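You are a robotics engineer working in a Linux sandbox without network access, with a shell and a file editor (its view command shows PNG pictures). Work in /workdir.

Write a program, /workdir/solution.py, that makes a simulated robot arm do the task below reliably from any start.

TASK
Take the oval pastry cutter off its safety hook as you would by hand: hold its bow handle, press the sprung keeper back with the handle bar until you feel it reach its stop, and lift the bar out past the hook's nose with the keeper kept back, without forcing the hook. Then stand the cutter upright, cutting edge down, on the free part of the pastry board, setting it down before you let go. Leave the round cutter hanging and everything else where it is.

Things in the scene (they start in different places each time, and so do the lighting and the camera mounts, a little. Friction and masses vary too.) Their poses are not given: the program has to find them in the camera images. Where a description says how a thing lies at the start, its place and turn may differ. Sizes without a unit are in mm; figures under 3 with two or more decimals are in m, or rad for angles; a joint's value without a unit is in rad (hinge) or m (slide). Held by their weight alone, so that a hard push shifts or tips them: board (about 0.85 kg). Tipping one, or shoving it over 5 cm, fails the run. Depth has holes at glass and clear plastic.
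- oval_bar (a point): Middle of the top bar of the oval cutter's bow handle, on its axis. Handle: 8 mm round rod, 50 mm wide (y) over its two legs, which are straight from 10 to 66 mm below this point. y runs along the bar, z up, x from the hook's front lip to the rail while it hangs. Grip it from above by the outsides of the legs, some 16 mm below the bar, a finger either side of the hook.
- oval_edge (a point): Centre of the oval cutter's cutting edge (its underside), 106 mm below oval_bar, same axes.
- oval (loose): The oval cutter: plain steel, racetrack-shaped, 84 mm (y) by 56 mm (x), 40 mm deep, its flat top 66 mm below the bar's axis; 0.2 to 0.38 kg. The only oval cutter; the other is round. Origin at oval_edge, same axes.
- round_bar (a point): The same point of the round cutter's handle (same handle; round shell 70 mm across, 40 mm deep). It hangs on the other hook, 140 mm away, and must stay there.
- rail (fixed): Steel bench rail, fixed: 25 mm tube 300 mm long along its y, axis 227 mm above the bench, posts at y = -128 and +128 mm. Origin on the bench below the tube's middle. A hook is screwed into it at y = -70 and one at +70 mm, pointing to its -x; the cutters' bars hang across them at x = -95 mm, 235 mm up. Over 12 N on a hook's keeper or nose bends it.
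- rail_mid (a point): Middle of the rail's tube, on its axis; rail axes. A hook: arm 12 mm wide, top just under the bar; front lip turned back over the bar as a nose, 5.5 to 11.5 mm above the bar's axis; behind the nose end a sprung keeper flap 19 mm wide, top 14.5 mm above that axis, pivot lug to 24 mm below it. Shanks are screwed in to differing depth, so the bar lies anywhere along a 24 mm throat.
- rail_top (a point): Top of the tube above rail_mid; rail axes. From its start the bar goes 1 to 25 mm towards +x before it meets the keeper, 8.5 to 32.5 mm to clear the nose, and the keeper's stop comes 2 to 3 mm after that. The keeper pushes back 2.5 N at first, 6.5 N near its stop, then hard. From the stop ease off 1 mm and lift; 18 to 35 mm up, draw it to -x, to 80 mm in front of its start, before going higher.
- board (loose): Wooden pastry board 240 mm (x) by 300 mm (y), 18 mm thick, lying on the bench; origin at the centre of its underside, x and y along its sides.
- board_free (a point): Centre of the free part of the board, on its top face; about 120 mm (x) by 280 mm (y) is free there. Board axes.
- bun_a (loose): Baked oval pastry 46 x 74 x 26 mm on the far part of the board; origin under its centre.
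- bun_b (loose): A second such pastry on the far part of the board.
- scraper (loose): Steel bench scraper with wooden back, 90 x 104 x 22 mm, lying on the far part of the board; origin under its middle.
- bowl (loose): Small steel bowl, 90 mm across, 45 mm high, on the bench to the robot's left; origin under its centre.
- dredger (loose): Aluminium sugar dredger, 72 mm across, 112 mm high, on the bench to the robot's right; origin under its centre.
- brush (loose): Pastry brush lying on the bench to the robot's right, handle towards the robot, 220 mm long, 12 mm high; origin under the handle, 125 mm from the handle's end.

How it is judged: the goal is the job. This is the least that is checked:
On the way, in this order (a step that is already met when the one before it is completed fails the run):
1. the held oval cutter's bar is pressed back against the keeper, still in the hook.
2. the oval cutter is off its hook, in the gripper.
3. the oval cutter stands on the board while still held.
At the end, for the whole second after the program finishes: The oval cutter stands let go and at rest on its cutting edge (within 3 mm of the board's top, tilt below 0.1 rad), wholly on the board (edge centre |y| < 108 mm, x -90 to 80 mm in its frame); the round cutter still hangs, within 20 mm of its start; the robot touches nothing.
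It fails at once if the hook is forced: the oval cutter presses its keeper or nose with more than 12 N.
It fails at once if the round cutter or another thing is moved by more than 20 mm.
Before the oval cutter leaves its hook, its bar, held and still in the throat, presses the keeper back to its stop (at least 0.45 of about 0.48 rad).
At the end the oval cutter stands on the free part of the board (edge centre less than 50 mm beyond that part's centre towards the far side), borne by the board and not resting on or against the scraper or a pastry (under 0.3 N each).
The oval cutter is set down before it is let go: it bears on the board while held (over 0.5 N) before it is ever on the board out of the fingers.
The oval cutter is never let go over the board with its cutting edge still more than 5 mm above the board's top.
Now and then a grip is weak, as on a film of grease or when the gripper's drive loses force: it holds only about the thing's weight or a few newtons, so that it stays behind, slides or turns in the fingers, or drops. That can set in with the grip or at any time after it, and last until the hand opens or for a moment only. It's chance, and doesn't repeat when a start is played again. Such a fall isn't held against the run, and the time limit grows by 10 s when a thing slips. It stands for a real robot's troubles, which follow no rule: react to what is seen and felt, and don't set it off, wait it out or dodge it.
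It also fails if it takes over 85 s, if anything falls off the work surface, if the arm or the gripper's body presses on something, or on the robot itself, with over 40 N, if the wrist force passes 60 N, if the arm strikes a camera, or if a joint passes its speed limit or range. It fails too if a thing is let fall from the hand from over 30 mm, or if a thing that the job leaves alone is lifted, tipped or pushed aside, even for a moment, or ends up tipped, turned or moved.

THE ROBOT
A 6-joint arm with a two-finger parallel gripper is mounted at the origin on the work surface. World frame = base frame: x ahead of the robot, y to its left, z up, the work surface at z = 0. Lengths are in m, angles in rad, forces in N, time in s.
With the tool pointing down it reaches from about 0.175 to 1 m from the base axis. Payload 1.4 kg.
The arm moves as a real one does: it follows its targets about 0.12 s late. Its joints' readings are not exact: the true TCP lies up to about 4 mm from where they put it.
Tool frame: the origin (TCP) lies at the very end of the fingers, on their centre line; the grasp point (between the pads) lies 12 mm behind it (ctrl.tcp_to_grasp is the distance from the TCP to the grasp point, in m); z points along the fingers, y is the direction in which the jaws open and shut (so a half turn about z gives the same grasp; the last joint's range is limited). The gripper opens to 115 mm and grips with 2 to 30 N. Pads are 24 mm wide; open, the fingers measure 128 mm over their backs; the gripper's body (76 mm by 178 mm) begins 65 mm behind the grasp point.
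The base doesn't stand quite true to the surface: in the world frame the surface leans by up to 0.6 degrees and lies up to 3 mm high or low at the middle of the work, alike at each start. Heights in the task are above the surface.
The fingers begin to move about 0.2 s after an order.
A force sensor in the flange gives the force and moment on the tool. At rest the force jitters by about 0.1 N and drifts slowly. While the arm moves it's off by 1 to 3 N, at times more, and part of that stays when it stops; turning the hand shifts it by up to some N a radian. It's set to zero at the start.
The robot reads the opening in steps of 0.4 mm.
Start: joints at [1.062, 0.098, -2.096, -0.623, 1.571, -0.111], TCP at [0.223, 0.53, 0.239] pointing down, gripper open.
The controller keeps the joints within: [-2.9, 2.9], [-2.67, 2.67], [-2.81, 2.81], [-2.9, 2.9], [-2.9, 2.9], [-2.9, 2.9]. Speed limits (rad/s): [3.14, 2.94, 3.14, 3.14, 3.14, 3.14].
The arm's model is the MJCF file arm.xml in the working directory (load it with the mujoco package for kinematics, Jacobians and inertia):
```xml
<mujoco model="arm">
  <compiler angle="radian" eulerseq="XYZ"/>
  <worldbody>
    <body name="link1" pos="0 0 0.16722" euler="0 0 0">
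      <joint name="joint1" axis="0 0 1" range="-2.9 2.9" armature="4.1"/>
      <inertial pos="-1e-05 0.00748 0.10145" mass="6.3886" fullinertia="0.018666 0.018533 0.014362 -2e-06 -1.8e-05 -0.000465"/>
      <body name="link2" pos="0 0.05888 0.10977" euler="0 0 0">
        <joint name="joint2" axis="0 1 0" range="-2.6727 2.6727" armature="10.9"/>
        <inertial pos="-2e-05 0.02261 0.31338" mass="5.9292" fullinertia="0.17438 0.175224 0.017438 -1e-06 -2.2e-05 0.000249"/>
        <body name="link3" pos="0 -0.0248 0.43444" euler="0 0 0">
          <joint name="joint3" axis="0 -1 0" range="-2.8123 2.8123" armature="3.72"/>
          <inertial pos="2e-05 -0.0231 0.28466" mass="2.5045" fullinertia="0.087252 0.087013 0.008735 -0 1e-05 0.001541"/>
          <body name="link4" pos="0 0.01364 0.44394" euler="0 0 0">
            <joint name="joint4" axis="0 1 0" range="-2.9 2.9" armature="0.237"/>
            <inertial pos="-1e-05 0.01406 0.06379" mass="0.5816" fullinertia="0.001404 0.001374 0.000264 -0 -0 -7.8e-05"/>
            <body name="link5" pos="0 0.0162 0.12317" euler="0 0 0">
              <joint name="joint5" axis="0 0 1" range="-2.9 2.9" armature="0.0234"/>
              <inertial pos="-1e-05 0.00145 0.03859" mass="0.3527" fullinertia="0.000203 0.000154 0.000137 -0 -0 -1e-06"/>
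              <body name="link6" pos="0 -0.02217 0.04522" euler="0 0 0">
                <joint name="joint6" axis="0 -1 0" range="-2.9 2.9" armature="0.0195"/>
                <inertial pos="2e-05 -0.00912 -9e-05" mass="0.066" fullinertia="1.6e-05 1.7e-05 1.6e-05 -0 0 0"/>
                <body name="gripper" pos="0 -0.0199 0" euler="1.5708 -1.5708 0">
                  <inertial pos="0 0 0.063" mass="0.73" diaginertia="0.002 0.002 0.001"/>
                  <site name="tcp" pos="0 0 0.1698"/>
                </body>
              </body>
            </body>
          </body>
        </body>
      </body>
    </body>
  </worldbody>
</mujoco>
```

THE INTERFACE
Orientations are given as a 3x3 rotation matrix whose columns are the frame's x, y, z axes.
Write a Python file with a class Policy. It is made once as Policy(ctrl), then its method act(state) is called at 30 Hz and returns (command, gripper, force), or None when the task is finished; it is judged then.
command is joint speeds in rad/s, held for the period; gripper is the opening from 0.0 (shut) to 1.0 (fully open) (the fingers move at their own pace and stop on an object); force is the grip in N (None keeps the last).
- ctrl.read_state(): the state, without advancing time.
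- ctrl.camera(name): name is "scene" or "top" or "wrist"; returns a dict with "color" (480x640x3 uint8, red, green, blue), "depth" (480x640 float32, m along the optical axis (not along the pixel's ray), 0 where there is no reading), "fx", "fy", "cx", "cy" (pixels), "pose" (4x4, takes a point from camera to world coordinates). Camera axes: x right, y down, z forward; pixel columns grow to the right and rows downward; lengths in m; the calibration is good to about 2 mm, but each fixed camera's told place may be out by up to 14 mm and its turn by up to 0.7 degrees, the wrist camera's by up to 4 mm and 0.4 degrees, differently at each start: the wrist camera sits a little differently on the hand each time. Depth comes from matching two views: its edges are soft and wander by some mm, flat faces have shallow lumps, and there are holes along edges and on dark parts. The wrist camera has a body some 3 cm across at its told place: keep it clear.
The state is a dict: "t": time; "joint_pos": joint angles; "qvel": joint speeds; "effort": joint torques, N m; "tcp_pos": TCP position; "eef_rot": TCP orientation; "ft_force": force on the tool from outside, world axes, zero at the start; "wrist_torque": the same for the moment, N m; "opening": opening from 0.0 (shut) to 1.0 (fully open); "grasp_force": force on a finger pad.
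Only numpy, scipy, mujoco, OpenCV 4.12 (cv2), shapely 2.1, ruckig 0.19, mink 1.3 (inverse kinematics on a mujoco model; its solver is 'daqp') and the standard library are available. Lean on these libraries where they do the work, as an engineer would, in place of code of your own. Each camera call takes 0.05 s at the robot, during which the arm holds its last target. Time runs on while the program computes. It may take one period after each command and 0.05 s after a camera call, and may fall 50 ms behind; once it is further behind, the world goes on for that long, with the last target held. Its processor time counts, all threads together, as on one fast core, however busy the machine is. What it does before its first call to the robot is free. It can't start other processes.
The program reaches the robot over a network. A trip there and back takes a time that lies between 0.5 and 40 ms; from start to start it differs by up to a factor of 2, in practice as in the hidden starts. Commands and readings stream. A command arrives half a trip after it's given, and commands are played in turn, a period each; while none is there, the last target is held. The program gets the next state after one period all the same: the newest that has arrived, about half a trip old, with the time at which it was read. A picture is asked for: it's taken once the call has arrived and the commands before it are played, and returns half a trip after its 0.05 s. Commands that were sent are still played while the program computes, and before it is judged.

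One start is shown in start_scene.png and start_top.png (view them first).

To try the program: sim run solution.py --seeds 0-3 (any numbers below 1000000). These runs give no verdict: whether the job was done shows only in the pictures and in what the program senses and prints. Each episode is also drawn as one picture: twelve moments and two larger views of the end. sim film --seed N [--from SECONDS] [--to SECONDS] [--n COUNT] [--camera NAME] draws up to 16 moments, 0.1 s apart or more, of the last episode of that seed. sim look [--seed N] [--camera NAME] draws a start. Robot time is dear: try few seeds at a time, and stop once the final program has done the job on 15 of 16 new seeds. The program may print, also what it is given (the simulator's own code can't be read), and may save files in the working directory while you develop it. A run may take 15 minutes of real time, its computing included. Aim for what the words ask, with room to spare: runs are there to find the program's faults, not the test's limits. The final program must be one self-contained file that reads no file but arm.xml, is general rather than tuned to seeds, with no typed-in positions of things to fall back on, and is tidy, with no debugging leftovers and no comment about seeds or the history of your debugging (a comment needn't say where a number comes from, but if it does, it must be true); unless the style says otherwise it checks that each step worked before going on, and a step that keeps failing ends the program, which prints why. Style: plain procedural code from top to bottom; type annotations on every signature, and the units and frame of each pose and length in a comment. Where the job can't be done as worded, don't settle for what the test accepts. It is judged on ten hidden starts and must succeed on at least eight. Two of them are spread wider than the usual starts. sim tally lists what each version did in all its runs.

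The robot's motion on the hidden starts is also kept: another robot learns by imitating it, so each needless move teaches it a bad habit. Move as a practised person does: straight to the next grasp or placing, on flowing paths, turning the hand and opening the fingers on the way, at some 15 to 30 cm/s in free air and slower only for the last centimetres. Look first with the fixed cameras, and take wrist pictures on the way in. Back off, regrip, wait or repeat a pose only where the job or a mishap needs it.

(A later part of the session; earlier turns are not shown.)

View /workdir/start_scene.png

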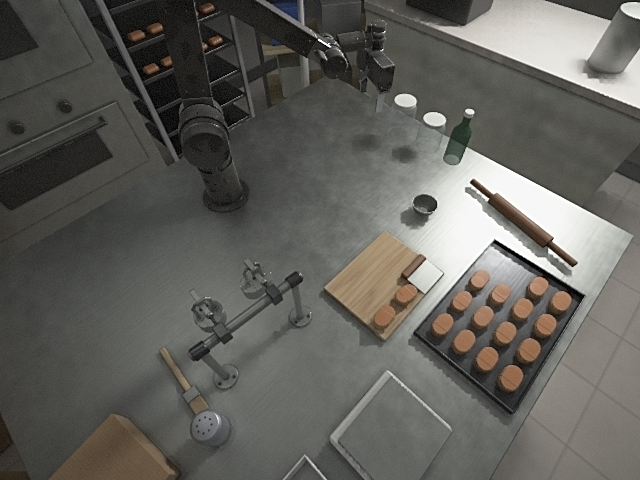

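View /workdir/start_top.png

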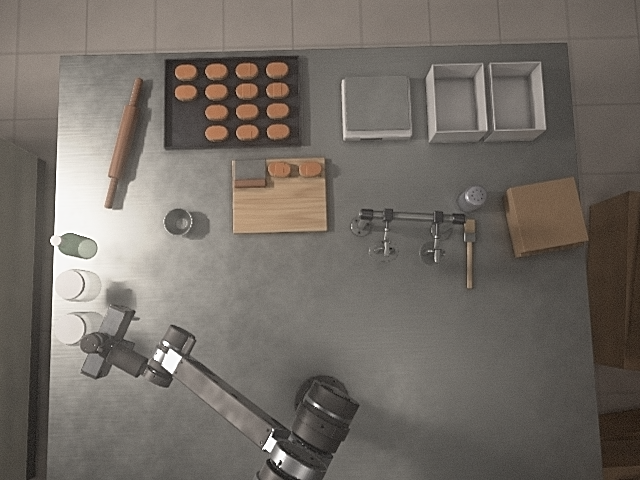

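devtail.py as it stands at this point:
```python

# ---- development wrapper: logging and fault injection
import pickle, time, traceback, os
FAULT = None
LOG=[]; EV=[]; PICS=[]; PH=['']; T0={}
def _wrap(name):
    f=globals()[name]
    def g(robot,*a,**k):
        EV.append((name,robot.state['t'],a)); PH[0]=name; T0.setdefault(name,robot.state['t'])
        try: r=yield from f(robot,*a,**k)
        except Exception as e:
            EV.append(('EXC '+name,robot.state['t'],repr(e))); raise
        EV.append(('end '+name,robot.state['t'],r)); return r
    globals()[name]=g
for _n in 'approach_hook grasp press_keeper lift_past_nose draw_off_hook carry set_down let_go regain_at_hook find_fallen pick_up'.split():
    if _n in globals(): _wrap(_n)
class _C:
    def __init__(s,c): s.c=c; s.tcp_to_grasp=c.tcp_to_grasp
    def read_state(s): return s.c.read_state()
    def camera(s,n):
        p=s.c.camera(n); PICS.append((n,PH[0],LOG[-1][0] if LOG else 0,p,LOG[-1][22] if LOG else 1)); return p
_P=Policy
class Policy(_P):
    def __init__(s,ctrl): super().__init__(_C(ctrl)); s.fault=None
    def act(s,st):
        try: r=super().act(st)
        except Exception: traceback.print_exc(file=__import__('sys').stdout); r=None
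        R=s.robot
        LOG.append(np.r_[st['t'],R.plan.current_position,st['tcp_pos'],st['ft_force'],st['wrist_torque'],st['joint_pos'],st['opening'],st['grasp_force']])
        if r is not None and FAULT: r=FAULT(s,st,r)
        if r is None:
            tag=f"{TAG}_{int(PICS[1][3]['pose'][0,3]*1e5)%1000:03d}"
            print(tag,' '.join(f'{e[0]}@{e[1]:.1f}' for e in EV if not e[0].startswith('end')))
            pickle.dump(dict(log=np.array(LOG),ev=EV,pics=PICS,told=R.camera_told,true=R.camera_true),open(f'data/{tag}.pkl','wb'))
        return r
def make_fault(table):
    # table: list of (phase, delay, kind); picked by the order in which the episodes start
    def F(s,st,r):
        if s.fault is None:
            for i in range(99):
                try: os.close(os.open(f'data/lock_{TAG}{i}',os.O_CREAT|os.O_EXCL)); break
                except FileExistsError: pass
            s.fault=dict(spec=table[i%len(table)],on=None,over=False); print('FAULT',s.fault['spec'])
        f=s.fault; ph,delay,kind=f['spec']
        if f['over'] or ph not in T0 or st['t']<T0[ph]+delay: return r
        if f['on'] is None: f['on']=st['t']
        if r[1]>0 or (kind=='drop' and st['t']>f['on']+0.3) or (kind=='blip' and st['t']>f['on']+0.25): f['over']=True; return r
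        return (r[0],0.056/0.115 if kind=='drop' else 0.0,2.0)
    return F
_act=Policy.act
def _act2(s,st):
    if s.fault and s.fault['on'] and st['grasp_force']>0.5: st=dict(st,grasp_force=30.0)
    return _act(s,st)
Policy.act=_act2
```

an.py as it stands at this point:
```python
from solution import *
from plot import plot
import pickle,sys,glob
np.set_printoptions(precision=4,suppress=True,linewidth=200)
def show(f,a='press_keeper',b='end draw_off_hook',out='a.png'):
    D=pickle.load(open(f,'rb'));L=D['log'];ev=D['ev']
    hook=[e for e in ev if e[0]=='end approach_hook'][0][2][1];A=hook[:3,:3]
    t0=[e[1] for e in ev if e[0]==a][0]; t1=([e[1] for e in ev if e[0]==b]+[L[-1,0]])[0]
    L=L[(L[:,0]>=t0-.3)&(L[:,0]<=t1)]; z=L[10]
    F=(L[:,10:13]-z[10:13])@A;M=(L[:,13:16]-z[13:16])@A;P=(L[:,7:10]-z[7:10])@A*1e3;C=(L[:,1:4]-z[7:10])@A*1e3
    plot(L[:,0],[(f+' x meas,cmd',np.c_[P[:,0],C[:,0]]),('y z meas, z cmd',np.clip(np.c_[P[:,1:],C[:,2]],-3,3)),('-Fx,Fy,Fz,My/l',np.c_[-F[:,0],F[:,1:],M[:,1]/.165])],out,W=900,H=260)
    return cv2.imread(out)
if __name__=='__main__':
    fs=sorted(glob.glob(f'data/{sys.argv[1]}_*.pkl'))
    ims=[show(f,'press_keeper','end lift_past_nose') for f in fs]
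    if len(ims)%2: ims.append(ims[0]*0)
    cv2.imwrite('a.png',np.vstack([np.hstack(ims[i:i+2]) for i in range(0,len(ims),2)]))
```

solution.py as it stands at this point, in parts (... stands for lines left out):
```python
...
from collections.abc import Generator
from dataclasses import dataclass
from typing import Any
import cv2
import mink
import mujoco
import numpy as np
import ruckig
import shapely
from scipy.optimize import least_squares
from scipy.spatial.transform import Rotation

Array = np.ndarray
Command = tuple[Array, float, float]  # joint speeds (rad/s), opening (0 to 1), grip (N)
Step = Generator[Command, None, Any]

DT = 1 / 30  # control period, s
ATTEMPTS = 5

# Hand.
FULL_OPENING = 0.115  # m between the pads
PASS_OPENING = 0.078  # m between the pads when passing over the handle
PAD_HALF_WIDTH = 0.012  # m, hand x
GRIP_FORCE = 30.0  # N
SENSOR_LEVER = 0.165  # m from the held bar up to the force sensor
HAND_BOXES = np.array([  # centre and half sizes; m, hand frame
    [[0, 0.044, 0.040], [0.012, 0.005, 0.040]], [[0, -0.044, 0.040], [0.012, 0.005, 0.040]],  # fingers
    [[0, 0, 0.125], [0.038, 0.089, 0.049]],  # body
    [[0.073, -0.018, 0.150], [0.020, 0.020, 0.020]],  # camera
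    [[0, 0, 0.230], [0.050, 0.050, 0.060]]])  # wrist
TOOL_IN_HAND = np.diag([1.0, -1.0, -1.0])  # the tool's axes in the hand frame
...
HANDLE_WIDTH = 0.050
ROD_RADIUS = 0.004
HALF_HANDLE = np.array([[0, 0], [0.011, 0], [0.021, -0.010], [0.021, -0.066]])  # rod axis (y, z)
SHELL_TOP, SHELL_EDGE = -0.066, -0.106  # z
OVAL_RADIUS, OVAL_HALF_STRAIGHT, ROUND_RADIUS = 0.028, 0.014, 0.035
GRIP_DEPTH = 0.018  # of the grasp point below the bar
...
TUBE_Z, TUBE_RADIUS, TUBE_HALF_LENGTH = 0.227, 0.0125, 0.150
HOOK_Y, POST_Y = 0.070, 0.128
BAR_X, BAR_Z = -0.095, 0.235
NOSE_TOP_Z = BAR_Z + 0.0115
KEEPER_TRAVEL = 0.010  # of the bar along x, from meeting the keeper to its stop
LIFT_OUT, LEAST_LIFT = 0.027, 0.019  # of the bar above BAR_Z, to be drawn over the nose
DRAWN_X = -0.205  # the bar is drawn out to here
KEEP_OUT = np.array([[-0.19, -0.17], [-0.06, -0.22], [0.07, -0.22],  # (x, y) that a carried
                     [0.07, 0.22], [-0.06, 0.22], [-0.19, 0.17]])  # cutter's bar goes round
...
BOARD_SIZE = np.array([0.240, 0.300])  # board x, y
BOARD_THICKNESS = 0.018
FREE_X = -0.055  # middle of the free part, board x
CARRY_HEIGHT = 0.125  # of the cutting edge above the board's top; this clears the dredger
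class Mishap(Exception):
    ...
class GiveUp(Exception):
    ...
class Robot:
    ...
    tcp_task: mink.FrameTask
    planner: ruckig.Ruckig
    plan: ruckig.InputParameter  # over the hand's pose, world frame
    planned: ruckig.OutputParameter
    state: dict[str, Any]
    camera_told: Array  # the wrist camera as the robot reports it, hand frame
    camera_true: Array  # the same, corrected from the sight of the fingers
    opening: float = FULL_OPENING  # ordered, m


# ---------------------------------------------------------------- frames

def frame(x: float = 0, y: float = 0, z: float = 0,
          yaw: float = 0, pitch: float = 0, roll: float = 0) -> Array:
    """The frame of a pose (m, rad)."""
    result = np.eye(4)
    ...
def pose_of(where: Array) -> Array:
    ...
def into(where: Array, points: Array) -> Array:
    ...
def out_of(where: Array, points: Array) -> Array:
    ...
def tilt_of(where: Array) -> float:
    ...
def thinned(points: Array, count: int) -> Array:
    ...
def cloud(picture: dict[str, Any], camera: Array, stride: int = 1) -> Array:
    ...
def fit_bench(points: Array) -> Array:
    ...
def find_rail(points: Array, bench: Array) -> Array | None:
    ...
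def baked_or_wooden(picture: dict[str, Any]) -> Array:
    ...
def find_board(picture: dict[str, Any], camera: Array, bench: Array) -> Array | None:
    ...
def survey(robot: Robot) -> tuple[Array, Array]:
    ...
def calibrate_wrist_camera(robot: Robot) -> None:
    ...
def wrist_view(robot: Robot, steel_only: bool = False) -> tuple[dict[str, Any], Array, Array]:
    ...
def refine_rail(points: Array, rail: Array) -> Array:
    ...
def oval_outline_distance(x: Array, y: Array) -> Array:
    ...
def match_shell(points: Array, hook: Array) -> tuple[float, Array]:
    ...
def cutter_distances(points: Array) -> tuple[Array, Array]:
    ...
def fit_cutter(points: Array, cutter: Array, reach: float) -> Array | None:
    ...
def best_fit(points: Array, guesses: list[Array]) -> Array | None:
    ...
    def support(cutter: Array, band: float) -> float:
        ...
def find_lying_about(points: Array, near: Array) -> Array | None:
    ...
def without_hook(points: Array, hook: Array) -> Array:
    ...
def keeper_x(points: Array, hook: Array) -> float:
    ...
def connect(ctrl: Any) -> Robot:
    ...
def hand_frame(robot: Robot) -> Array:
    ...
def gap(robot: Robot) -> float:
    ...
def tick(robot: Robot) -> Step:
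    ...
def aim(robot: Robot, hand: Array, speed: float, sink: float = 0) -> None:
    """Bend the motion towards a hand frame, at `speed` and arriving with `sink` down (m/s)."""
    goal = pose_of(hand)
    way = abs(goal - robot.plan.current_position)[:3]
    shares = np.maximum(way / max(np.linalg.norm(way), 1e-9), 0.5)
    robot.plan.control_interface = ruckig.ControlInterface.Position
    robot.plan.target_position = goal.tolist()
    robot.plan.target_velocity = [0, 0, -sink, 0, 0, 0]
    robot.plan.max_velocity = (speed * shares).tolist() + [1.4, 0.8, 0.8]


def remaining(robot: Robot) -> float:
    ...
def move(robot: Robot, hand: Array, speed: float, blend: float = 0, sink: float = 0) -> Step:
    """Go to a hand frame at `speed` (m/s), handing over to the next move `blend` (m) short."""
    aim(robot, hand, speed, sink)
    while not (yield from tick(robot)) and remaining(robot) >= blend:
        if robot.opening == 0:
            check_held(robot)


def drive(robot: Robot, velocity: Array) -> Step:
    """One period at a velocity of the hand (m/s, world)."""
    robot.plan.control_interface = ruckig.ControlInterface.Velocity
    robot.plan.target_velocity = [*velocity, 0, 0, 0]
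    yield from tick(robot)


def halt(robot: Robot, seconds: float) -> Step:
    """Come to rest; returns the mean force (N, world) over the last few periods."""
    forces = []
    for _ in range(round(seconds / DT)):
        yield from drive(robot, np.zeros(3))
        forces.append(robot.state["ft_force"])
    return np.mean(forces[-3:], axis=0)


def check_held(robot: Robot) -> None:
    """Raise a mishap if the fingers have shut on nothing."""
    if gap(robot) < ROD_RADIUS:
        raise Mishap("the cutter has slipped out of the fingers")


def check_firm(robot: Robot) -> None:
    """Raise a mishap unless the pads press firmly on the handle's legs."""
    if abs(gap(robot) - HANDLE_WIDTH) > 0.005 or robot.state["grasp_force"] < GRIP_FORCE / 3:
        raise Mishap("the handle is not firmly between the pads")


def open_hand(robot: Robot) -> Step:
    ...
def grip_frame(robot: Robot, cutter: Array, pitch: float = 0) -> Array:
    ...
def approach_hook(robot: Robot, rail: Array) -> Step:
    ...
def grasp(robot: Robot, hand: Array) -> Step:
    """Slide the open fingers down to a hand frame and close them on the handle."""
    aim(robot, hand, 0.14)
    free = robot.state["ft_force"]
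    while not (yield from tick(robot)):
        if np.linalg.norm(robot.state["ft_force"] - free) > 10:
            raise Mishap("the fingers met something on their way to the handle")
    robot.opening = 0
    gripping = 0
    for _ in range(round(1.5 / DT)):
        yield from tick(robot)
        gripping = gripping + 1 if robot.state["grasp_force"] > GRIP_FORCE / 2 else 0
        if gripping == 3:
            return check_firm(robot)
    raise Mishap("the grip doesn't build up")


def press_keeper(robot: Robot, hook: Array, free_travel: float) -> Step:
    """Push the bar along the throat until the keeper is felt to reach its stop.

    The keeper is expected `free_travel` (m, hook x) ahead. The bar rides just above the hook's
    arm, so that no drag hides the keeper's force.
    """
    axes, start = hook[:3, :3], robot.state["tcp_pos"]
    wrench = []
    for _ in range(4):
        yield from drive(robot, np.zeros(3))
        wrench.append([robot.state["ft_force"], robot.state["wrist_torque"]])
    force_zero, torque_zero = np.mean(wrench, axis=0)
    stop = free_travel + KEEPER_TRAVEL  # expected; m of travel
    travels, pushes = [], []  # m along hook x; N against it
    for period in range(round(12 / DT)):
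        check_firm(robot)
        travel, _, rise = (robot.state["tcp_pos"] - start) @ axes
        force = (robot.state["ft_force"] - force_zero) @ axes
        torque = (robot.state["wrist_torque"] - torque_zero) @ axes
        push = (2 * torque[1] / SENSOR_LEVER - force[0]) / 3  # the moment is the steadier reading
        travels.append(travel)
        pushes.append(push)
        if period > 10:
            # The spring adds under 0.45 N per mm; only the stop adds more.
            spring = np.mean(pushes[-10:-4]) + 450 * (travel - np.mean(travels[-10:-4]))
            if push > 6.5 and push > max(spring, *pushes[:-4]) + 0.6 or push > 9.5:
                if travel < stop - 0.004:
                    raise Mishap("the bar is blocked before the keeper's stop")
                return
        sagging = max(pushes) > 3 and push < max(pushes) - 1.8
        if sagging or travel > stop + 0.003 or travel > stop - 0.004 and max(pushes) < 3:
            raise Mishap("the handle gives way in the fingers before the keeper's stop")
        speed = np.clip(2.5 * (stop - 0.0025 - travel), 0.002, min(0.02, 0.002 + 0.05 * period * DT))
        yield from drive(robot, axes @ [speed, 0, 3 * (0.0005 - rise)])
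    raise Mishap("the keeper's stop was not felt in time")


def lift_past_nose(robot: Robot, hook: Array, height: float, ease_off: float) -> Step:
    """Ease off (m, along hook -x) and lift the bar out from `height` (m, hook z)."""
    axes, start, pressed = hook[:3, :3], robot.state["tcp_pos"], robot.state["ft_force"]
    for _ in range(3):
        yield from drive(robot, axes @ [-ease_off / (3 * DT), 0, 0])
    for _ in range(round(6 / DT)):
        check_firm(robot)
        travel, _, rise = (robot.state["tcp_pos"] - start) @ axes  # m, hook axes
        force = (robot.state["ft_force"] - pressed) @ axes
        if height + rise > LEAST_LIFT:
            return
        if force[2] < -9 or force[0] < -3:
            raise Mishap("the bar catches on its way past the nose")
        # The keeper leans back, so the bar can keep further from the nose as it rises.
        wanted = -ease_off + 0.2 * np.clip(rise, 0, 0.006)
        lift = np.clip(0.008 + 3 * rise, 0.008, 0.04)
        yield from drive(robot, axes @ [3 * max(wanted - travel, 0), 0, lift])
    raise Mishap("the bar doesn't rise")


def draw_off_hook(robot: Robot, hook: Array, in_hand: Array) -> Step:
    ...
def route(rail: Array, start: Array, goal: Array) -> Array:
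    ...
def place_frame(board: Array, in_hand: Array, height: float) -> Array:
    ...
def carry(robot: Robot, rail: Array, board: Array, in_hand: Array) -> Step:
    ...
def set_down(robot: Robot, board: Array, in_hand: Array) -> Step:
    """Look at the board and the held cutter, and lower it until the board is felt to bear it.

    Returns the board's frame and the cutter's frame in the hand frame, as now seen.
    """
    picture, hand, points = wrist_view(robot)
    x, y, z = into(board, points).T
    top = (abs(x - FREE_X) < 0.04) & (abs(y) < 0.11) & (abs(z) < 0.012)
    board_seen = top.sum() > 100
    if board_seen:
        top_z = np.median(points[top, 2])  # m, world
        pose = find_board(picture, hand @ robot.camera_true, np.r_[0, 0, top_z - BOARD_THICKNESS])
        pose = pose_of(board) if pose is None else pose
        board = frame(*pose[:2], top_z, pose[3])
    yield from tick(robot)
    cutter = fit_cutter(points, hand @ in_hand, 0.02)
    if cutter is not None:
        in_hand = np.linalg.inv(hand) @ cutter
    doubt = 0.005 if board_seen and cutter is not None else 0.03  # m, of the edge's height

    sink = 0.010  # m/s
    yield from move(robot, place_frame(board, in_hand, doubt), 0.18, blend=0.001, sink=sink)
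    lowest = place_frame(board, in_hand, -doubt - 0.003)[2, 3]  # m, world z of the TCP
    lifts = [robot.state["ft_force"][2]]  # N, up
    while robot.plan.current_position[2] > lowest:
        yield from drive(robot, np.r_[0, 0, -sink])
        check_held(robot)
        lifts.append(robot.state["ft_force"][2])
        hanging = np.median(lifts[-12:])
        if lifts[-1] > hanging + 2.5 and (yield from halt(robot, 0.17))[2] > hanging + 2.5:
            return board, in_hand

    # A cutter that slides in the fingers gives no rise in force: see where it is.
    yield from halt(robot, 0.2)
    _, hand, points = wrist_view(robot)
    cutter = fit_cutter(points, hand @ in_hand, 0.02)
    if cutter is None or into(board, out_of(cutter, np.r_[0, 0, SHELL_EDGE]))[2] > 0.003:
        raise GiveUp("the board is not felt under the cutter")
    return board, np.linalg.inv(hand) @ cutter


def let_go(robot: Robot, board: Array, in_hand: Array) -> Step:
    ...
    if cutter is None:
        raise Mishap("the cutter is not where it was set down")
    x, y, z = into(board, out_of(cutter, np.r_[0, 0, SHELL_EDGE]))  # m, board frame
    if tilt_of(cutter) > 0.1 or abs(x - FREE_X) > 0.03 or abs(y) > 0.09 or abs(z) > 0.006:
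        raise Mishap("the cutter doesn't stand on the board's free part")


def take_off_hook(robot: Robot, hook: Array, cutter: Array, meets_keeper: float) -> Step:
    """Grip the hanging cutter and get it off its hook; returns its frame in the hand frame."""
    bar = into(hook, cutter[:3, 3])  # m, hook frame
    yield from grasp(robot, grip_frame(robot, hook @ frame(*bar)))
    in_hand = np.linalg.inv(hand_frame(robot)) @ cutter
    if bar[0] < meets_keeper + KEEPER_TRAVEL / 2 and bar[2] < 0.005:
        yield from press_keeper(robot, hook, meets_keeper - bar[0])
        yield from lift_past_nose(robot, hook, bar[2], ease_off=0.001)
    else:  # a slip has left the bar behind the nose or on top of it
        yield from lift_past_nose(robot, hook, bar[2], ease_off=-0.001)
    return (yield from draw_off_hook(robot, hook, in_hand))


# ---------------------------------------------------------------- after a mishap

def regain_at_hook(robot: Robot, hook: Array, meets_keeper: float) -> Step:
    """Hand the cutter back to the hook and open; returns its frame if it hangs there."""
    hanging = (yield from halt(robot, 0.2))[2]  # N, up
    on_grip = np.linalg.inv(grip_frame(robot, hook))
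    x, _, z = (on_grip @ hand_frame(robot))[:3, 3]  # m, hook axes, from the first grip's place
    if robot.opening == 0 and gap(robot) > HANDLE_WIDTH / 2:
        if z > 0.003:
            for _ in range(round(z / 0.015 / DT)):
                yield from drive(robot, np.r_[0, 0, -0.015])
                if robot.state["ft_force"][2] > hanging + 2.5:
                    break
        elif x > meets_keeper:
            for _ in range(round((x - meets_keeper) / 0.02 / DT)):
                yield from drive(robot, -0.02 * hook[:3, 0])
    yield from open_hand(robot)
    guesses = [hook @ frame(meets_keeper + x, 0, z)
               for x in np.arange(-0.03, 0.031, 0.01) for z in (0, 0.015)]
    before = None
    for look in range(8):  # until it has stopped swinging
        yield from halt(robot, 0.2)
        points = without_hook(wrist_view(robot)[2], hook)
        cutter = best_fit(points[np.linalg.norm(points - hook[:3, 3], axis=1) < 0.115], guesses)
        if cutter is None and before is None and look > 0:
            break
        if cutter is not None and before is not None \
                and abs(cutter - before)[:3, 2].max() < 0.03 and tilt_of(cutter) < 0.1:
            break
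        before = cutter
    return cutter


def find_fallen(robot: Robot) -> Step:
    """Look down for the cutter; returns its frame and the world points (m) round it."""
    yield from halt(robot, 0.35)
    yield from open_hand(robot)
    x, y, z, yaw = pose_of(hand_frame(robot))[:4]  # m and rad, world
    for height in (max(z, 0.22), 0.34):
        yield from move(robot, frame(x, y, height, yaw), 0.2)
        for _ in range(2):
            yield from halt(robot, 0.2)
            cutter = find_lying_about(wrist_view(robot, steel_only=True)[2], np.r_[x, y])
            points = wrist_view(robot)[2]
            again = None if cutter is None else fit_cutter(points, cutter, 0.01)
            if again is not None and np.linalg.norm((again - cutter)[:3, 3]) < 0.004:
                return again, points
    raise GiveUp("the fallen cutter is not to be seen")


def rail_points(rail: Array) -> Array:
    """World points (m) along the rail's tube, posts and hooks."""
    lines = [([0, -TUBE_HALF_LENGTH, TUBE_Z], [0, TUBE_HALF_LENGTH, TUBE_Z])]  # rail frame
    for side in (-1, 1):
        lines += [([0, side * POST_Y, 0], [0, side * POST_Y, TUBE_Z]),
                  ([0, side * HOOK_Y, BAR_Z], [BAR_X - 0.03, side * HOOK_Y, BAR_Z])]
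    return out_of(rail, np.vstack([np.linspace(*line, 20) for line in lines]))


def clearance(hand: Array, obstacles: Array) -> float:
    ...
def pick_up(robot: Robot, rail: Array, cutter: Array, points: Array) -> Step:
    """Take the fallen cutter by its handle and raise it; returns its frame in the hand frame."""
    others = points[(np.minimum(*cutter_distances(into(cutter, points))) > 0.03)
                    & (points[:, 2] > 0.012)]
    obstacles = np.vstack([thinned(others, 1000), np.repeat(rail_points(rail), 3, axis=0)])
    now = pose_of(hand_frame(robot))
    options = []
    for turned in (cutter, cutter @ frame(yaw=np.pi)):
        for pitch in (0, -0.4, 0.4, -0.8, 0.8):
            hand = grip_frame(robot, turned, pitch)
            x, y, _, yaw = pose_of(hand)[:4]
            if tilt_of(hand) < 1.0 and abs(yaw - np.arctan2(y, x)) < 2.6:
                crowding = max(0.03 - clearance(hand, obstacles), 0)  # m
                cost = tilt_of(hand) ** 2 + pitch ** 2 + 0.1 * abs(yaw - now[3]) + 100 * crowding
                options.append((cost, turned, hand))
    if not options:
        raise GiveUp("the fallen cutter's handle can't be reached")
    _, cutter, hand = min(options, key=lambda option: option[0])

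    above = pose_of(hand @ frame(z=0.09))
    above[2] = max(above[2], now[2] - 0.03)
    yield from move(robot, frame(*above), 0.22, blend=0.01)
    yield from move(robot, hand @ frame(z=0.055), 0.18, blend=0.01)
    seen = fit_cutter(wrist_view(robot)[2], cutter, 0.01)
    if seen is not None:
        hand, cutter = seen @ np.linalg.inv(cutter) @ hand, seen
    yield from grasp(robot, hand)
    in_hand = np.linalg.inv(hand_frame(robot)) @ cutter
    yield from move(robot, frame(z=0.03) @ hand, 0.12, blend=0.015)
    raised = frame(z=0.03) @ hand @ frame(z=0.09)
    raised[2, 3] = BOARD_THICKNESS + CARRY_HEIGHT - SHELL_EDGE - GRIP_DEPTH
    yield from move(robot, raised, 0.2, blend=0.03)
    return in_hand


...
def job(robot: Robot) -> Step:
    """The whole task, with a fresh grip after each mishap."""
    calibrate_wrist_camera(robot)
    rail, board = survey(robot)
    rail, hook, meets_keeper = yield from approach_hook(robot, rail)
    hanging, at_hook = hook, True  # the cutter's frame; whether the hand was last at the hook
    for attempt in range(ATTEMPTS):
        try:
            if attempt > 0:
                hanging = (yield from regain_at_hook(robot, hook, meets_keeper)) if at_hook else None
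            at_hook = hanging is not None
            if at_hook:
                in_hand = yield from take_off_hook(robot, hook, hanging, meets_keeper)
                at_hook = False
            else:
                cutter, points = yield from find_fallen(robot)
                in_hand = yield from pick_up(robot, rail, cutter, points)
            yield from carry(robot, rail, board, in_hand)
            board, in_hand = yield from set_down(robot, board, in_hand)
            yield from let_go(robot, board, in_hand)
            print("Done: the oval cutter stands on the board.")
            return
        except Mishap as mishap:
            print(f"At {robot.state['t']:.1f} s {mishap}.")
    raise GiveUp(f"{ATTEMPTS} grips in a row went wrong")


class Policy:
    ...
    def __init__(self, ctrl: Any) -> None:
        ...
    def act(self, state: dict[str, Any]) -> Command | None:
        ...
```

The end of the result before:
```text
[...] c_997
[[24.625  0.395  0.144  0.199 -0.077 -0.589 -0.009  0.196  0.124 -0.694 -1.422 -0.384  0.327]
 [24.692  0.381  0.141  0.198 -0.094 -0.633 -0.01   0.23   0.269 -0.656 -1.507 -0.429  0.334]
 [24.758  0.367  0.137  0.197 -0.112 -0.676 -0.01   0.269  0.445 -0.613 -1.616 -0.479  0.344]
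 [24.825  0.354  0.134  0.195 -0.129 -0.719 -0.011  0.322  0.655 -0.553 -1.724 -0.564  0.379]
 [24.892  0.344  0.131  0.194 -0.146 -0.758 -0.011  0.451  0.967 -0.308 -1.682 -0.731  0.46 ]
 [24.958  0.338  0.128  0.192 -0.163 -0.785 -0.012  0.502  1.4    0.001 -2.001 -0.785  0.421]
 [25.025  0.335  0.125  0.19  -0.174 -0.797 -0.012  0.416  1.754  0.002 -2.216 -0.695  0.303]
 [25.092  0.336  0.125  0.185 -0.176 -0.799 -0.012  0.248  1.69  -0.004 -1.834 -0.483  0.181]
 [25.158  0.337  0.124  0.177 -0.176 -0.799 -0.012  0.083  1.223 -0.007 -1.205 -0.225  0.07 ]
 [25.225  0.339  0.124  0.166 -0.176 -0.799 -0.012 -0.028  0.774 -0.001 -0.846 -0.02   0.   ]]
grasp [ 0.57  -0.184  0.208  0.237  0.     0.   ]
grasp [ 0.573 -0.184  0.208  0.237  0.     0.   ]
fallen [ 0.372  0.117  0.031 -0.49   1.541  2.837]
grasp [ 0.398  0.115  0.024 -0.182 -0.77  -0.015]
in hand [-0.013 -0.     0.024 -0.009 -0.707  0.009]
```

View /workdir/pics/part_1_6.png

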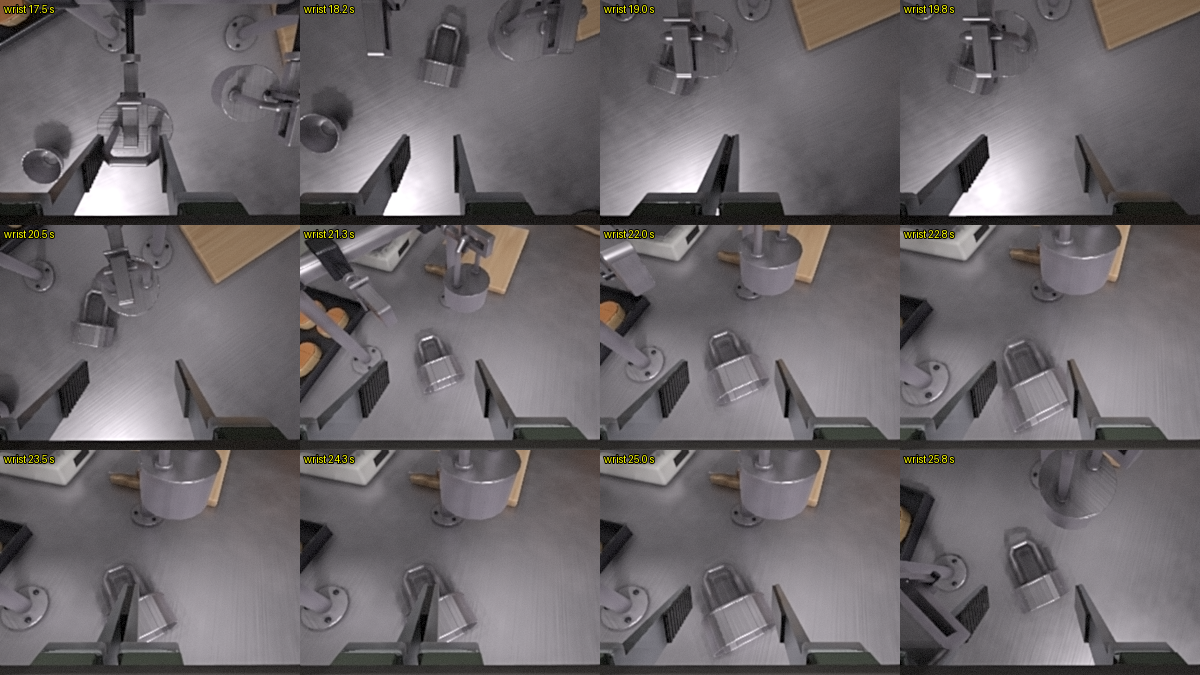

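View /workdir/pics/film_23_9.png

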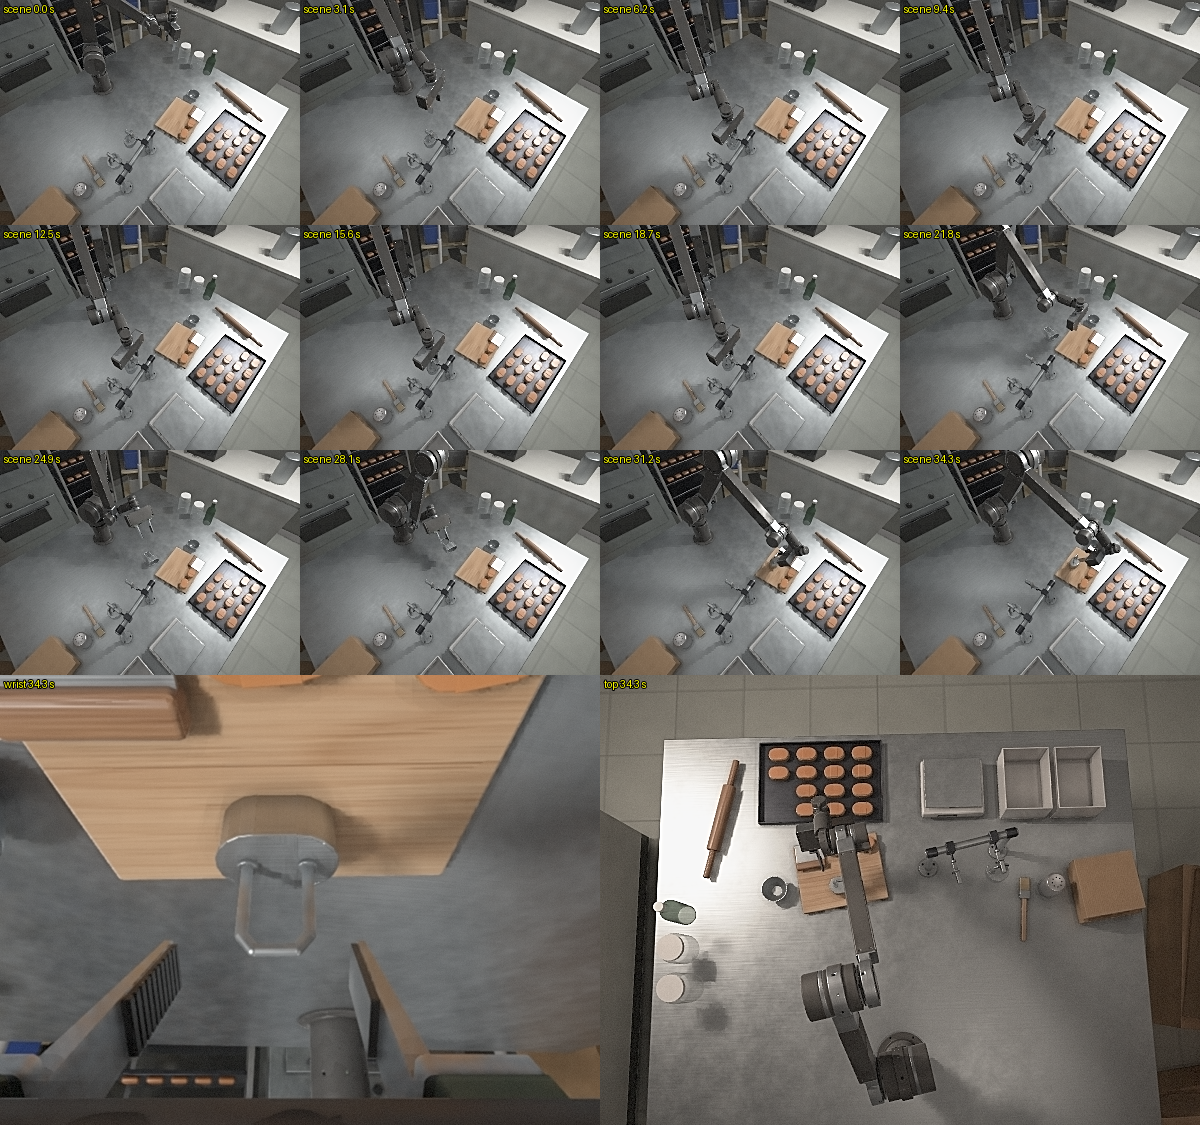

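```bash
cd /workdir; cat > e4.py <<'E'
exec(open('ed.py').read())
rep("PAD_HALF_WIDTH =","GRIP_OPENING = 0.036  # m ordered for a grip: should the handle slip out, the hook isn't pinched\nPAD_HALF_WIDTH =")
rep("ATTEMPTS = 5\n","ATTEMPTS = 5\nJOINT_SPEED = 1.4  # rad/s; the motion is slowed to keep every joint under about this\n")
s=s.replace("robot.opening == 0","robot.opening == GRIP_OPENING").replace("robot.opening = 0\n","robot.opening = GRIP_OPENING\n")
rep("    opening: float = FULL_OPENING  # ordered, m\n","    opening: float = FULL_OPENING  # ordered, m\n    pace: float = 1.0  # share of its planned speed at which the motion is played\n")
func('tick','''
def solve_joints(robot: Robot, joints: mink.Configuration, hand: Array, rounds: int) -> float:
    """Bring joint angles to a hand frame; returns the error left (m and rad together)."""
    tool = hand.copy()
    tool[:3, :3] = hand[:3, :3] @ TOOL_IN_HAND
    robot.tcp_task.set_target(mink.SE3.from_matrix(tool))
    for _ in range(rounds):
        joints.integrate_inplace(mink.solve_ik(joints, [robot.tcp_task], DT, "daqp", 1e-6), DT)
    return float(np.linalg.norm(robot.tcp_task.compute_error(joints)))


def tick(robot: Robot) -> Step:
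    """Follow the plan for one period; returns whether it is finished."""
    robot.planner.delta_time = DT * robot.pace
    result = robot.planner.update(robot.plan, robot.planned)
    robot.planned.pass_to_input(robot.plan)
    before = robot.joints.q
    solve_joints(robot, robot.joints, frame(*robot.planned.new_position), rounds=2)
    speeds = (robot.joints.q - before) / DT  # rad/s
    excess = max(abs(speeds).max() / JOINT_SPEED, 0.9)
    robot.pace = np.clip(robot.pace / excess, 0.2, 1.0)
    speeds /= max(excess / 1.4, 1)
    robot.joints.update(before + speeds * DT)
    yield speeds, robot.opening / FULL_OPENING, GRIP_FORCE
    return result == ruckig.Result.Finished
''')
rep("[1.4, 0.8, 0.8]","[1.2, 0.8, 0.8]")
func('halt','''
def halt(robot: Robot, seconds: float) -> Step:
    """Come to rest; returns the mean [force (N), moment (N m)] (world) of the last periods."""
    wrenches = []
    for _ in range(round(seconds / DT)):
        yield from drive(robot, np.zeros(3))
        wrenches.append([robot.state["ft_force"], robot.state["wrist_torque"]])
    return np.mean(wrenches[-3:], axis=0)


def load_on_bar(robot: Robot, hook: Array, unloaded: Array) -> tuple[float, float]:
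    """The force (N) on the held cutter along the hook's -x and z, beyond a wrench from halt."""
    wrench = np.array([robot.state["ft_force"], robot.state["wrist_torque"]])
    force, moment = (wrench - unloaded) @ hook[:3, :3]
    return (2 * moment[1] / SENSOR_LEVER - force[0]) / 3, force[2]  # the moment is the steadier
''')
rep("(yield from halt(robot, 0.17))[2]","(yield from halt(robot, 0.17))[0, 2]")
rep("gap(robot) < ROD_RADIUS:","gap(robot) < GRIP_OPENING + 0.002:")
func('press_keeper','''
def press_keeper(robot: Robot, hook: Array, unloaded: Array, free_travel: float) -> Step:
    """Push the bar along the throat until the keeper is felt to reach its stop.

    The keeper is expected `free_travel` (m, hook x) ahead. The bar rides half a millimetre above
    the hook's arm, so that no drag hides the keeper's force.
    """
    axes, start = hook[:3, :3], robot.state["tcp_pos"]
    stop = free_travel + KEEPER_TRAVEL  # expected; m of travel
    travels, pushes = [], []  # m along hook x; N against it
    for period in range(round(12 / DT)):
        check_firm(robot)
        travel, _, rise = (robot.state["tcp_pos"] - start) @ axes  # m, hook axes
        push = load_on_bar(robot, hook, unloaded)[0]
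        travels.append(travel)
        pushes.append(push)
        if period > 10:
            # The spring adds under 0.45 N per mm; only the stop adds more.
            spring = np.mean(pushes[-10:-4]) + 450 * (travel - np.mean(travels[-10:-4]))
            if push > min(max(6.5, spring + 0.6, max(pushes[:-4]) + 0.6), 9.0):
                if travel < stop - 0.004:
                    raise Mishap("the bar is blocked before the keeper's stop")
                return
        sags = max(pushes) > 3 and push < max(pushes) - 1.8
        stays_soft = travel > stop - 0.003 and max(pushes[-6:]) < 3.8
        if sags or stays_soft or travel > stop + 0.003:
            raise Mishap("the handle gives way in the fingers before the keeper's stop")
        fastest = min(0.002 + 0.05 * period * DT, 0.02)  # m/s
        speed = np.clip(2.5 * (stop - 0.0025 - travel), 0.002, fastest)
        yield from drive(robot, axes @ [speed, 0, 3 * (0.0005 - rise)])
    raise Mishap("the keeper's stop is not felt in time")
''')
func('lift_past_nose','''
def lift_past_nose(robot: Robot, hook: Array, unloaded: Array, height: float,
                   at_stop: bool) -> Step:
    """Lift the bar out from `height` (m, hook z), easing off first if it is at the stop."""
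    axes, start = hook[:3, :3], robot.state["tcp_pos"]
    shift = -0.001 if at_stop else 0.001  # m, hook x: off the stop, or else off the nose
    for _ in range(3):
        yield from drive(robot, axes @ [shift / (3 * DT), 0, 0])
    for _ in range(round(6 / DT)):
        check_firm(robot)
        travel, _, rise = (robot.state["tcp_pos"] - start) @ axes  # m, hook axes
        push, up = load_on_bar(robot, hook, unloaded)
        beside_nose = height + rise < 0.012
        if height + rise > LEAST_LIFT:
            return
        if up < -7 or push > 9.5:
            raise Mishap("the bar catches on its way past the nose")
        if at_stop and beside_nose and push < 3.0 - 120 * rise:
            raise Mishap("the handle gives way in the fingers and the keeper closes")
        # The keeper leans back, so the bar can keep further from the nose as it rises.
        wanted = shift + 0.2 * np.clip(rise, 0, 0.006)
        lift = 0.012 if beside_nose else 0.035  # m/s
        yield from drive(robot, axes @ [3 * max(wanted - travel, 0), 0, lift])
    raise Mishap("the bar doesn't rise")
''')
func('let_go','''
def stands_on_free_part(board: Array, cutter: Array) -> bool:
    """Whether a cutter with this frame stands well within the board's free part."""
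    x, y, z = into(board, out_of(cutter, np.r_[0, 0, SHELL_EDGE]))  # m, board frame
    return tilt_of(cutter) < 0.1 and abs(x - FREE_X) < 0.03 and abs(y) < 0.09 and abs(z) < 0.01


def let_go(robot: Robot, board: Array, in_hand: Array) -> Step:
    """Open, withdraw along the fingers and see that the cutter stands on the free part."""
    expected = hand_frame(robot) @ in_hand
    yield from open_hand(robot)
    yield from move(robot, hand_frame(robot) @ frame(z=0.07), 0.2)
    cutter = fit_cutter(wrist_view(robot)[2], expected, 0.015)
    if cutter is None or not stands_on_free_part(board, cutter):
        raise Mishap("the cutter is not seen standing on the board's free part")
''')
func('take_off_hook','''
def take_off_hook(robot: Robot, hook: Array, cutter: Array, meets_keeper: float) -> Step:
    """Grip the hanging cutter and get it off its hook; returns its frame in the hand frame."""
    bar = into(hook, cutter[:3, 3])  # m, hook frame
    hanging = hook @ frame(*bar)
    yield from grasp(robot, grip_frame(robot, hanging))
    in_hand = np.linalg.inv(hand_frame(robot)) @ hanging
    unloaded = yield from halt(robot, 0.1)
    # A slip may have left the bar behind the nose or on top of it.
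    in_throat = bar[0] < meets_keeper + KEEPER_TRAVEL / 2 and bar[2] < 0.005
    if in_throat:
        yield from press_keeper(robot, hook, unloaded, meets_keeper - bar[0])
    yield from lift_past_nose(robot, hook, unloaded, bar[2], at_stop=in_throat)
    return (yield from draw_off_hook(robot, hook, in_hand))
''')
func('regain_at_hook','''
def regain_at_hook(robot: Robot, hook: Array, meets_keeper: float) -> Step:
    """Hand the cutter back to the hook and open; returns its frame if it hangs there."""
    hanging = (yield from halt(robot, 0.1))[0, 2]  # N, up
    x, _, z = into(grip_frame(robot, hook), robot.state["tcp_pos"])  # m from the first grip
    if abs(gap(robot) - HANDLE_WIDTH) < 0.005:
        if z > 0.003:
            for _ in range(round(z / 0.015 / DT)):
                yield from drive(robot, np.r_[0, 0, -0.015])
                if robot.state["ft_force"][2] > hanging + 2.5:
                    break
        else:
            for _ in range(round((x - meets_keeper) / 0.02 / DT)):
                yield from drive(robot, -0.02 * hook[:3, 0])
    yield from open_hand(robot)
    guesses = [hook @ frame(meets_keeper + x, 0, z)  # along the throat and along the nose's top
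               for x in np.arange(-0.03, 0.031, 0.01) for z in (0, 0.015)]
    before = None
    for look in range(15):  # until it hardly swings
        yield from halt(robot, DT)
        points = without_hook(wrist_view(robot)[2], hook)
        cutter = best_fit(points[np.linalg.norm(points - hook[:3, 3], axis=1) < 0.115], guesses)
        if cutter is None and before is None and look > 2:
            break
        if cutter is not None and before is not None \\
                and np.linalg.norm((cutter - before)[:3, 3]) < 0.002 \\
                and np.hypot(tilt_of(cutter), tilt_of(before)) < 0.14:
            break
        before = cutter
    return cutter
''')
func('find_fallen','''
def find_fallen(robot: Robot) -> Step:
    """Look down for the cutter; returns its frame and the world points (m) round it."""
    yield from halt(robot, 0.2)
    yield from open_hand(robot)
    hand = hand_frame(robot)
    near = hand[:2, 3].copy()  # m, world
    if hand[2, 3] < 0.15:
        hand = hand @ frame(z=0.08)
        yield from move(robot, hand, 0.18)
    x, y, _, yaw = pose_of(hand)[:4]  # m and rad, world
    for lookout in (hand, frame(x, y, 0.28, yaw), frame(x, y, 0.40, yaw)):
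        yield from move(robot, lookout, 0.2)
        for _ in range(2):
            yield from halt(robot, 0.1)
            cutter = find_lying_about(wrist_view(robot, steel_only=True)[2], near)
            points = wrist_view(robot)[2]
            again = None if cutter is None else fit_cutter(points, cutter, 0.01)
            if again is not None and np.linalg.norm((again - cutter)[:3, 3]) < 0.004:
                return again, points
    raise GiveUp("the fallen cutter is not to be seen")
''')
func('rail_points','''
def rail_balls(rail: Array, hook: Array) -> Array:
    """Balls (world centre and radius, m) covering the rail, its hooks and the round cutter."""
    round_y = -into(rail, hook[:3, 3])[1]
    rods = [([0, -TUBE_HALF_LENGTH, TUBE_Z, 0.02], [0, TUBE_HALF_LENGTH, TUBE_Z, 0.02]),
            ([BAR_X, round_y, 0.15, 0.042], [BAR_X, round_y, 0.22, 0.027])]  # ends; rail frame
    for side in (-1, 1):
        rods += [([0, side * POST_Y, 0, 0.013], [0, side * POST_Y, TUBE_Z, 0.013]),
                 ([0, side * HOOK_Y, BAR_Z, 0.015], [BAR_X - 0.025, side * HOOK_Y, BAR_Z, 0.015])]
    balls = np.vstack([np.linspace(*rod, 20) for rod in rods])
    return np.c_[out_of(rail, balls[:, :3]), balls[:, 3]]
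''')
func('clearance','''
def room_along(robot: Robot, hands: list[Array], balls: Array) -> float:
    """The hand's least distance (m) from the balls on a way through hand frames.

    It is -1 if the arm can't follow the way clear of its limits, its base and the bench.
    """
    joints = mink.Configuration(robot.joints.model, robot.joints.q)
    limits = joints.model.jnt_range[:, 1]  # rad, alike on both sides
    poses = [pose_of(hand) for hand in hands]
    room = np.inf
    for pose in np.vstack([np.linspace(a, b, 7)[1:] for a, b in zip(poses, poses[1:])]):
        error = solve_joints(robot, joints, frame(*pose), rounds=4)
        x, y, z = joints.data.body("link4").xpos  # m, world
        if error > 0.002 or (abs(joints.q) > limits - 0.025).any() or abs(joints.q[4] - 1.57) > 1.2 \\
                or z < 0.075 or z < 0.36 and np.hypot(x, y) < 0.13:
            return -1.0
        local = into(frame(*pose), balls[:, :3])[:, None]
        outside = np.maximum(abs(local - HAND_BOXES[:, 0]) - HAND_BOXES[:, 1], 0)
        room = min(room, (np.linalg.norm(outside, axis=2).min(axis=1) - balls[:, 3]).min())
    return room


def plan_pick(robot: Robot, board: Array, cutter: Array, balls: Array) -> tuple[Array, float, float]:
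    """The least leaning way to grip the fallen cutter that also lets it be stood up.

    Returns the cutter's frame (turned to suit the hand), the hand's pitch on the handle (rad)
    and the height from which to come in (m, world z of the TCP).
    """
    now = hand_frame(robot)
    options = []
    for turned in (cutter, cutter @ frame(yaw=np.pi)):
        for pitch in (0, -0.4, 0.4, -0.8, 0.8, -1.0, 1.0, -1.2, 1.2):
            hand = grip_frame(robot, turned, pitch)
            turn = abs(pose_of(hand)[3] - pose_of(now)[3])  # rad
            if tilt_of(hand) < 1.0:
                options += [(tilt_of(hand) ** 2 + pitch ** 2 + 0.1 * turn + height,
                             turned, pitch, height) for height in (0.22, 0.29)]
    for least_room in (0.012, 0.004):  # m
        for _, turned, pitch, height in sorted(options, key=lambda option: option[0]):
            hand = grip_frame(robot, turned, pitch)
            way_in = [now, *way_to_grip(hand, height), hand]
            placing = place_frame(board, np.linalg.inv(hand) @ turned, 0)
            way_on = [now, frame(z=CARRY_HEIGHT) @ placing, placing]
            if room_along(robot, way_in, balls) > least_room \\
                    and room_along(robot, way_on, balls) >= -0.5:
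                return turned, pitch, height
    raise GiveUp("the fallen cutter's handle can't be reached safely")


def way_to_grip(hand: Array, height: float) -> tuple[Array, Array]:
    """Hand frames leading to a grip: at `height` (m, world z), then just short of the handle."""
    short = hand @ frame(z=0.06)
    above = hand @ frame(z=0.09)
    above[2, 3] = height
    return above, short
''')
func('pick_up','''
def pick_up(robot: Robot, rail: Array, hook: Array, board: Array) -> Step:
    """Find the fallen cutter, grip its handle and bring it over the board.

    Returns its frame in the hand frame.
    """
    cutter, points = yield from find_fallen(robot)
    points = points[(points[:, 2] > 0.026) & (np.minimum(*cutter_distances(into(cutter, points))) > 0.03)]
    cells, counts = np.unique(np.rint(points / 0.01), axis=0, return_counts=True)
    solid = cells[counts >= 8] * 0.01  # m, world; stray points along edges are left out
    balls = np.vstack([np.c_[solid, np.full(len(solid), 0.004)], rail_balls(rail, hook)])
    cutter, pitch, height = plan_pick(robot, board, cutter, balls)

    above, short = way_to_grip(grip_frame(robot, cutter, pitch), height)
    in_place = stands_on_free_part(board, cutter)
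    if not in_place or robot.state["tcp_pos"][2] > height - 0.03:
        yield from move(robot, above, 0.22, blend=0.015)
    yield from move(robot, short, 0.2, blend=0.01)
    cutter = fit_cutter(wrist_view(robot)[2], cutter, 0.015)
    if cutter is None:
        raise Mishap("the fallen cutter is not where it was seen")
    hand = grip_frame(robot, cutter, pitch)
    yield from grasp(robot, hand)
    in_hand = np.linalg.inv(hand_frame(robot)) @ cutter
    yield from move(robot, frame(z=0.025) @ hand, 0.12, blend=0.012)
    if not in_place:
        yield from move(robot, frame(z=0.02) @ short, 0.2, blend=0.025)
        yield from move(robot, above, 0.22, blend=0.035)
        yield from carry(robot, rail, board, in_hand)
    return in_hand
''')
rep('''                at_hook = False
            else:
                cutter, points = yield from find_fallen(robot)
                in_hand = yield from pick_up(robot, rail, cutter, points)
            yield from carry(robot, rail, board, in_hand)
''','''                at_hook = False
                yield from carry(robot, rail, board, in_hand)
            else:
                in_hand = yield from pick_up(robot, rail, hook, board)
''')
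open('solution.py','w').write(s)
d=open('devtail.py').read()
d=d.replace("r[1]>0 or","r[1]>0.5 or").replace("if kind=='drop' else 0.0","if kind=='drop' else r[1]")
d=d.replace("        if r is None:\n            tag","        if r is None or (EV and EV[-1][0]=='end find_fallen' and EV[-1][1]==st['t']):\n            tag")
open('devtail.py','w').write(d)
E
python e4.py; python -c "
import ruckig; r=ruckig.Ruckig(6,.03); r.delta_time=.01; print(r.delta_time)"
cat > t7.py <<'E'
from an import *
import time
from types import SimpleNamespace as NS
D=pickle.load(open('data/c_997.pkl','rb'));L=D['log']
rail,hook,_=[e for e in D['ev'] if e[0]=='end approach_hook'][0][2]
board=[e for e in D['ev'] if e[0]=='end set_down'][0][2][0]
l=L[np.searchsorted(L[:,0],20.0)]
R=frame(*l[1:7])[:3,:3]@TOOL_IN_HAND
st=dict(joint_pos=l[16:22],tcp_pos=l[7:10],eef_rot=R)
rb=connect(NS(read_state=lambda:st,tcp_to_grasp=.0115))
print(pose_of(rail),pose_of(board),l[1:7])
for x,y in ((0.28,0),(.33,0),(.4,0.05),(.5,0.05),(.5,-.2)):
  out=[]
  for yaw,pitch in [(0,0),(1.5,0)]+[(a,np.pi/2) for a in np.arange(8)*np.pi/4]:
    c=frame(x,y,.028 if pitch else .02,yaw,pitch)@frame(z=.086);t=time.time()
    try: tu,p,h=plan_pick(rb,board,c,rail_balls(rail,hook)); out.append(f'{p:+.1f}/{h}({time.time()-t:.2f})')
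    except GiveUp: out.append(f'  none  ({time.time()-t:.2f})')
  print(x,y,*out)
E
python t7.py
```

```text
[ 0.678  -0.2291  0.0017  0.2375  0.      0.    ] [0.6401 0.2012 0.0228 0.1649 0.     0.    ] [ 0.4968 -0.0253  0.231   0.2118 -0.0106 -0.003 ]
0.28 0 +0.4/0.22(0.05) -0.8/0.22(0.13) -0.8/0.22(0.02) -0.8/0.22(0.02) -0.8/0.22(0.02)   none  (0.11)   none  (0.09)   none  (0.14) +0.8/0.22(0.02) -1.0/0.22(0.05)
0.33 0 +0.0/0.22(0.02) +0.0/0.22(0.02) -0.8/0.22(0.02) -0.8/0.22(0.02) -0.8/0.22(0.02)   none  (0.12)   none  (0.09)   none  (0.14) +0.8/0.22(0.02) +1.2/0.22(0.16)
0.4 0.05 +0.0/0.22(0.02) +0.0/0.22(0.03) -0.8/0.22(0.03) -0.8/0.22(0.02) -0.8/0.22(0.03) +1.2/0.22(0.08)   none  (0.11)   none  (0.15) +0.8/0.22(0.02) +1.2/0.22(0.17)
0.5 0.05 +0.0/0.22(0.02) +0.0/0.22(0.02) -0.8/0.22(0.02) -0.8/0.22(0.02) -0.8/0.22(0.02) +0.8/0.22(0.02) +1.2/0.22(0.06) +0.8/0.22(0.03) +1.2/0.22(0.13)   none  (0.32)
0.5 -0.2 -0.8/0.22(0.14) +0.8/0.22(0.20)   none  (0.21)   none  (0.31) -0.8/0.22(0.02) +1.0/0.22(0.05) +0.8/0.29(0.03) +0.8/0.22(0.02)   none  (0.32)   none  (0.22)
Traceback (most recent call last):
  File "<string>", line 2, in <module>
    import ruckig; r=ruckig.Ruckig(6,.03); r.delta_time=.01; print(r.delta_time)
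    ^^^^^^^^^^^^^
ImportError: libstdc++.so.6: cannot open shared object file: No such file or directory
/workdir/t7.py:16: UserWarning: Gimbal lock detected. Setting third angle to zero since it is not possible to uniquely determine all angles.
  try: tu,p,h=plan_pick(rb,board,c,rail_balls(rail,hook)); out.append(f'{p:+.1f}/{h}({time.time()-t:.2f})')
```

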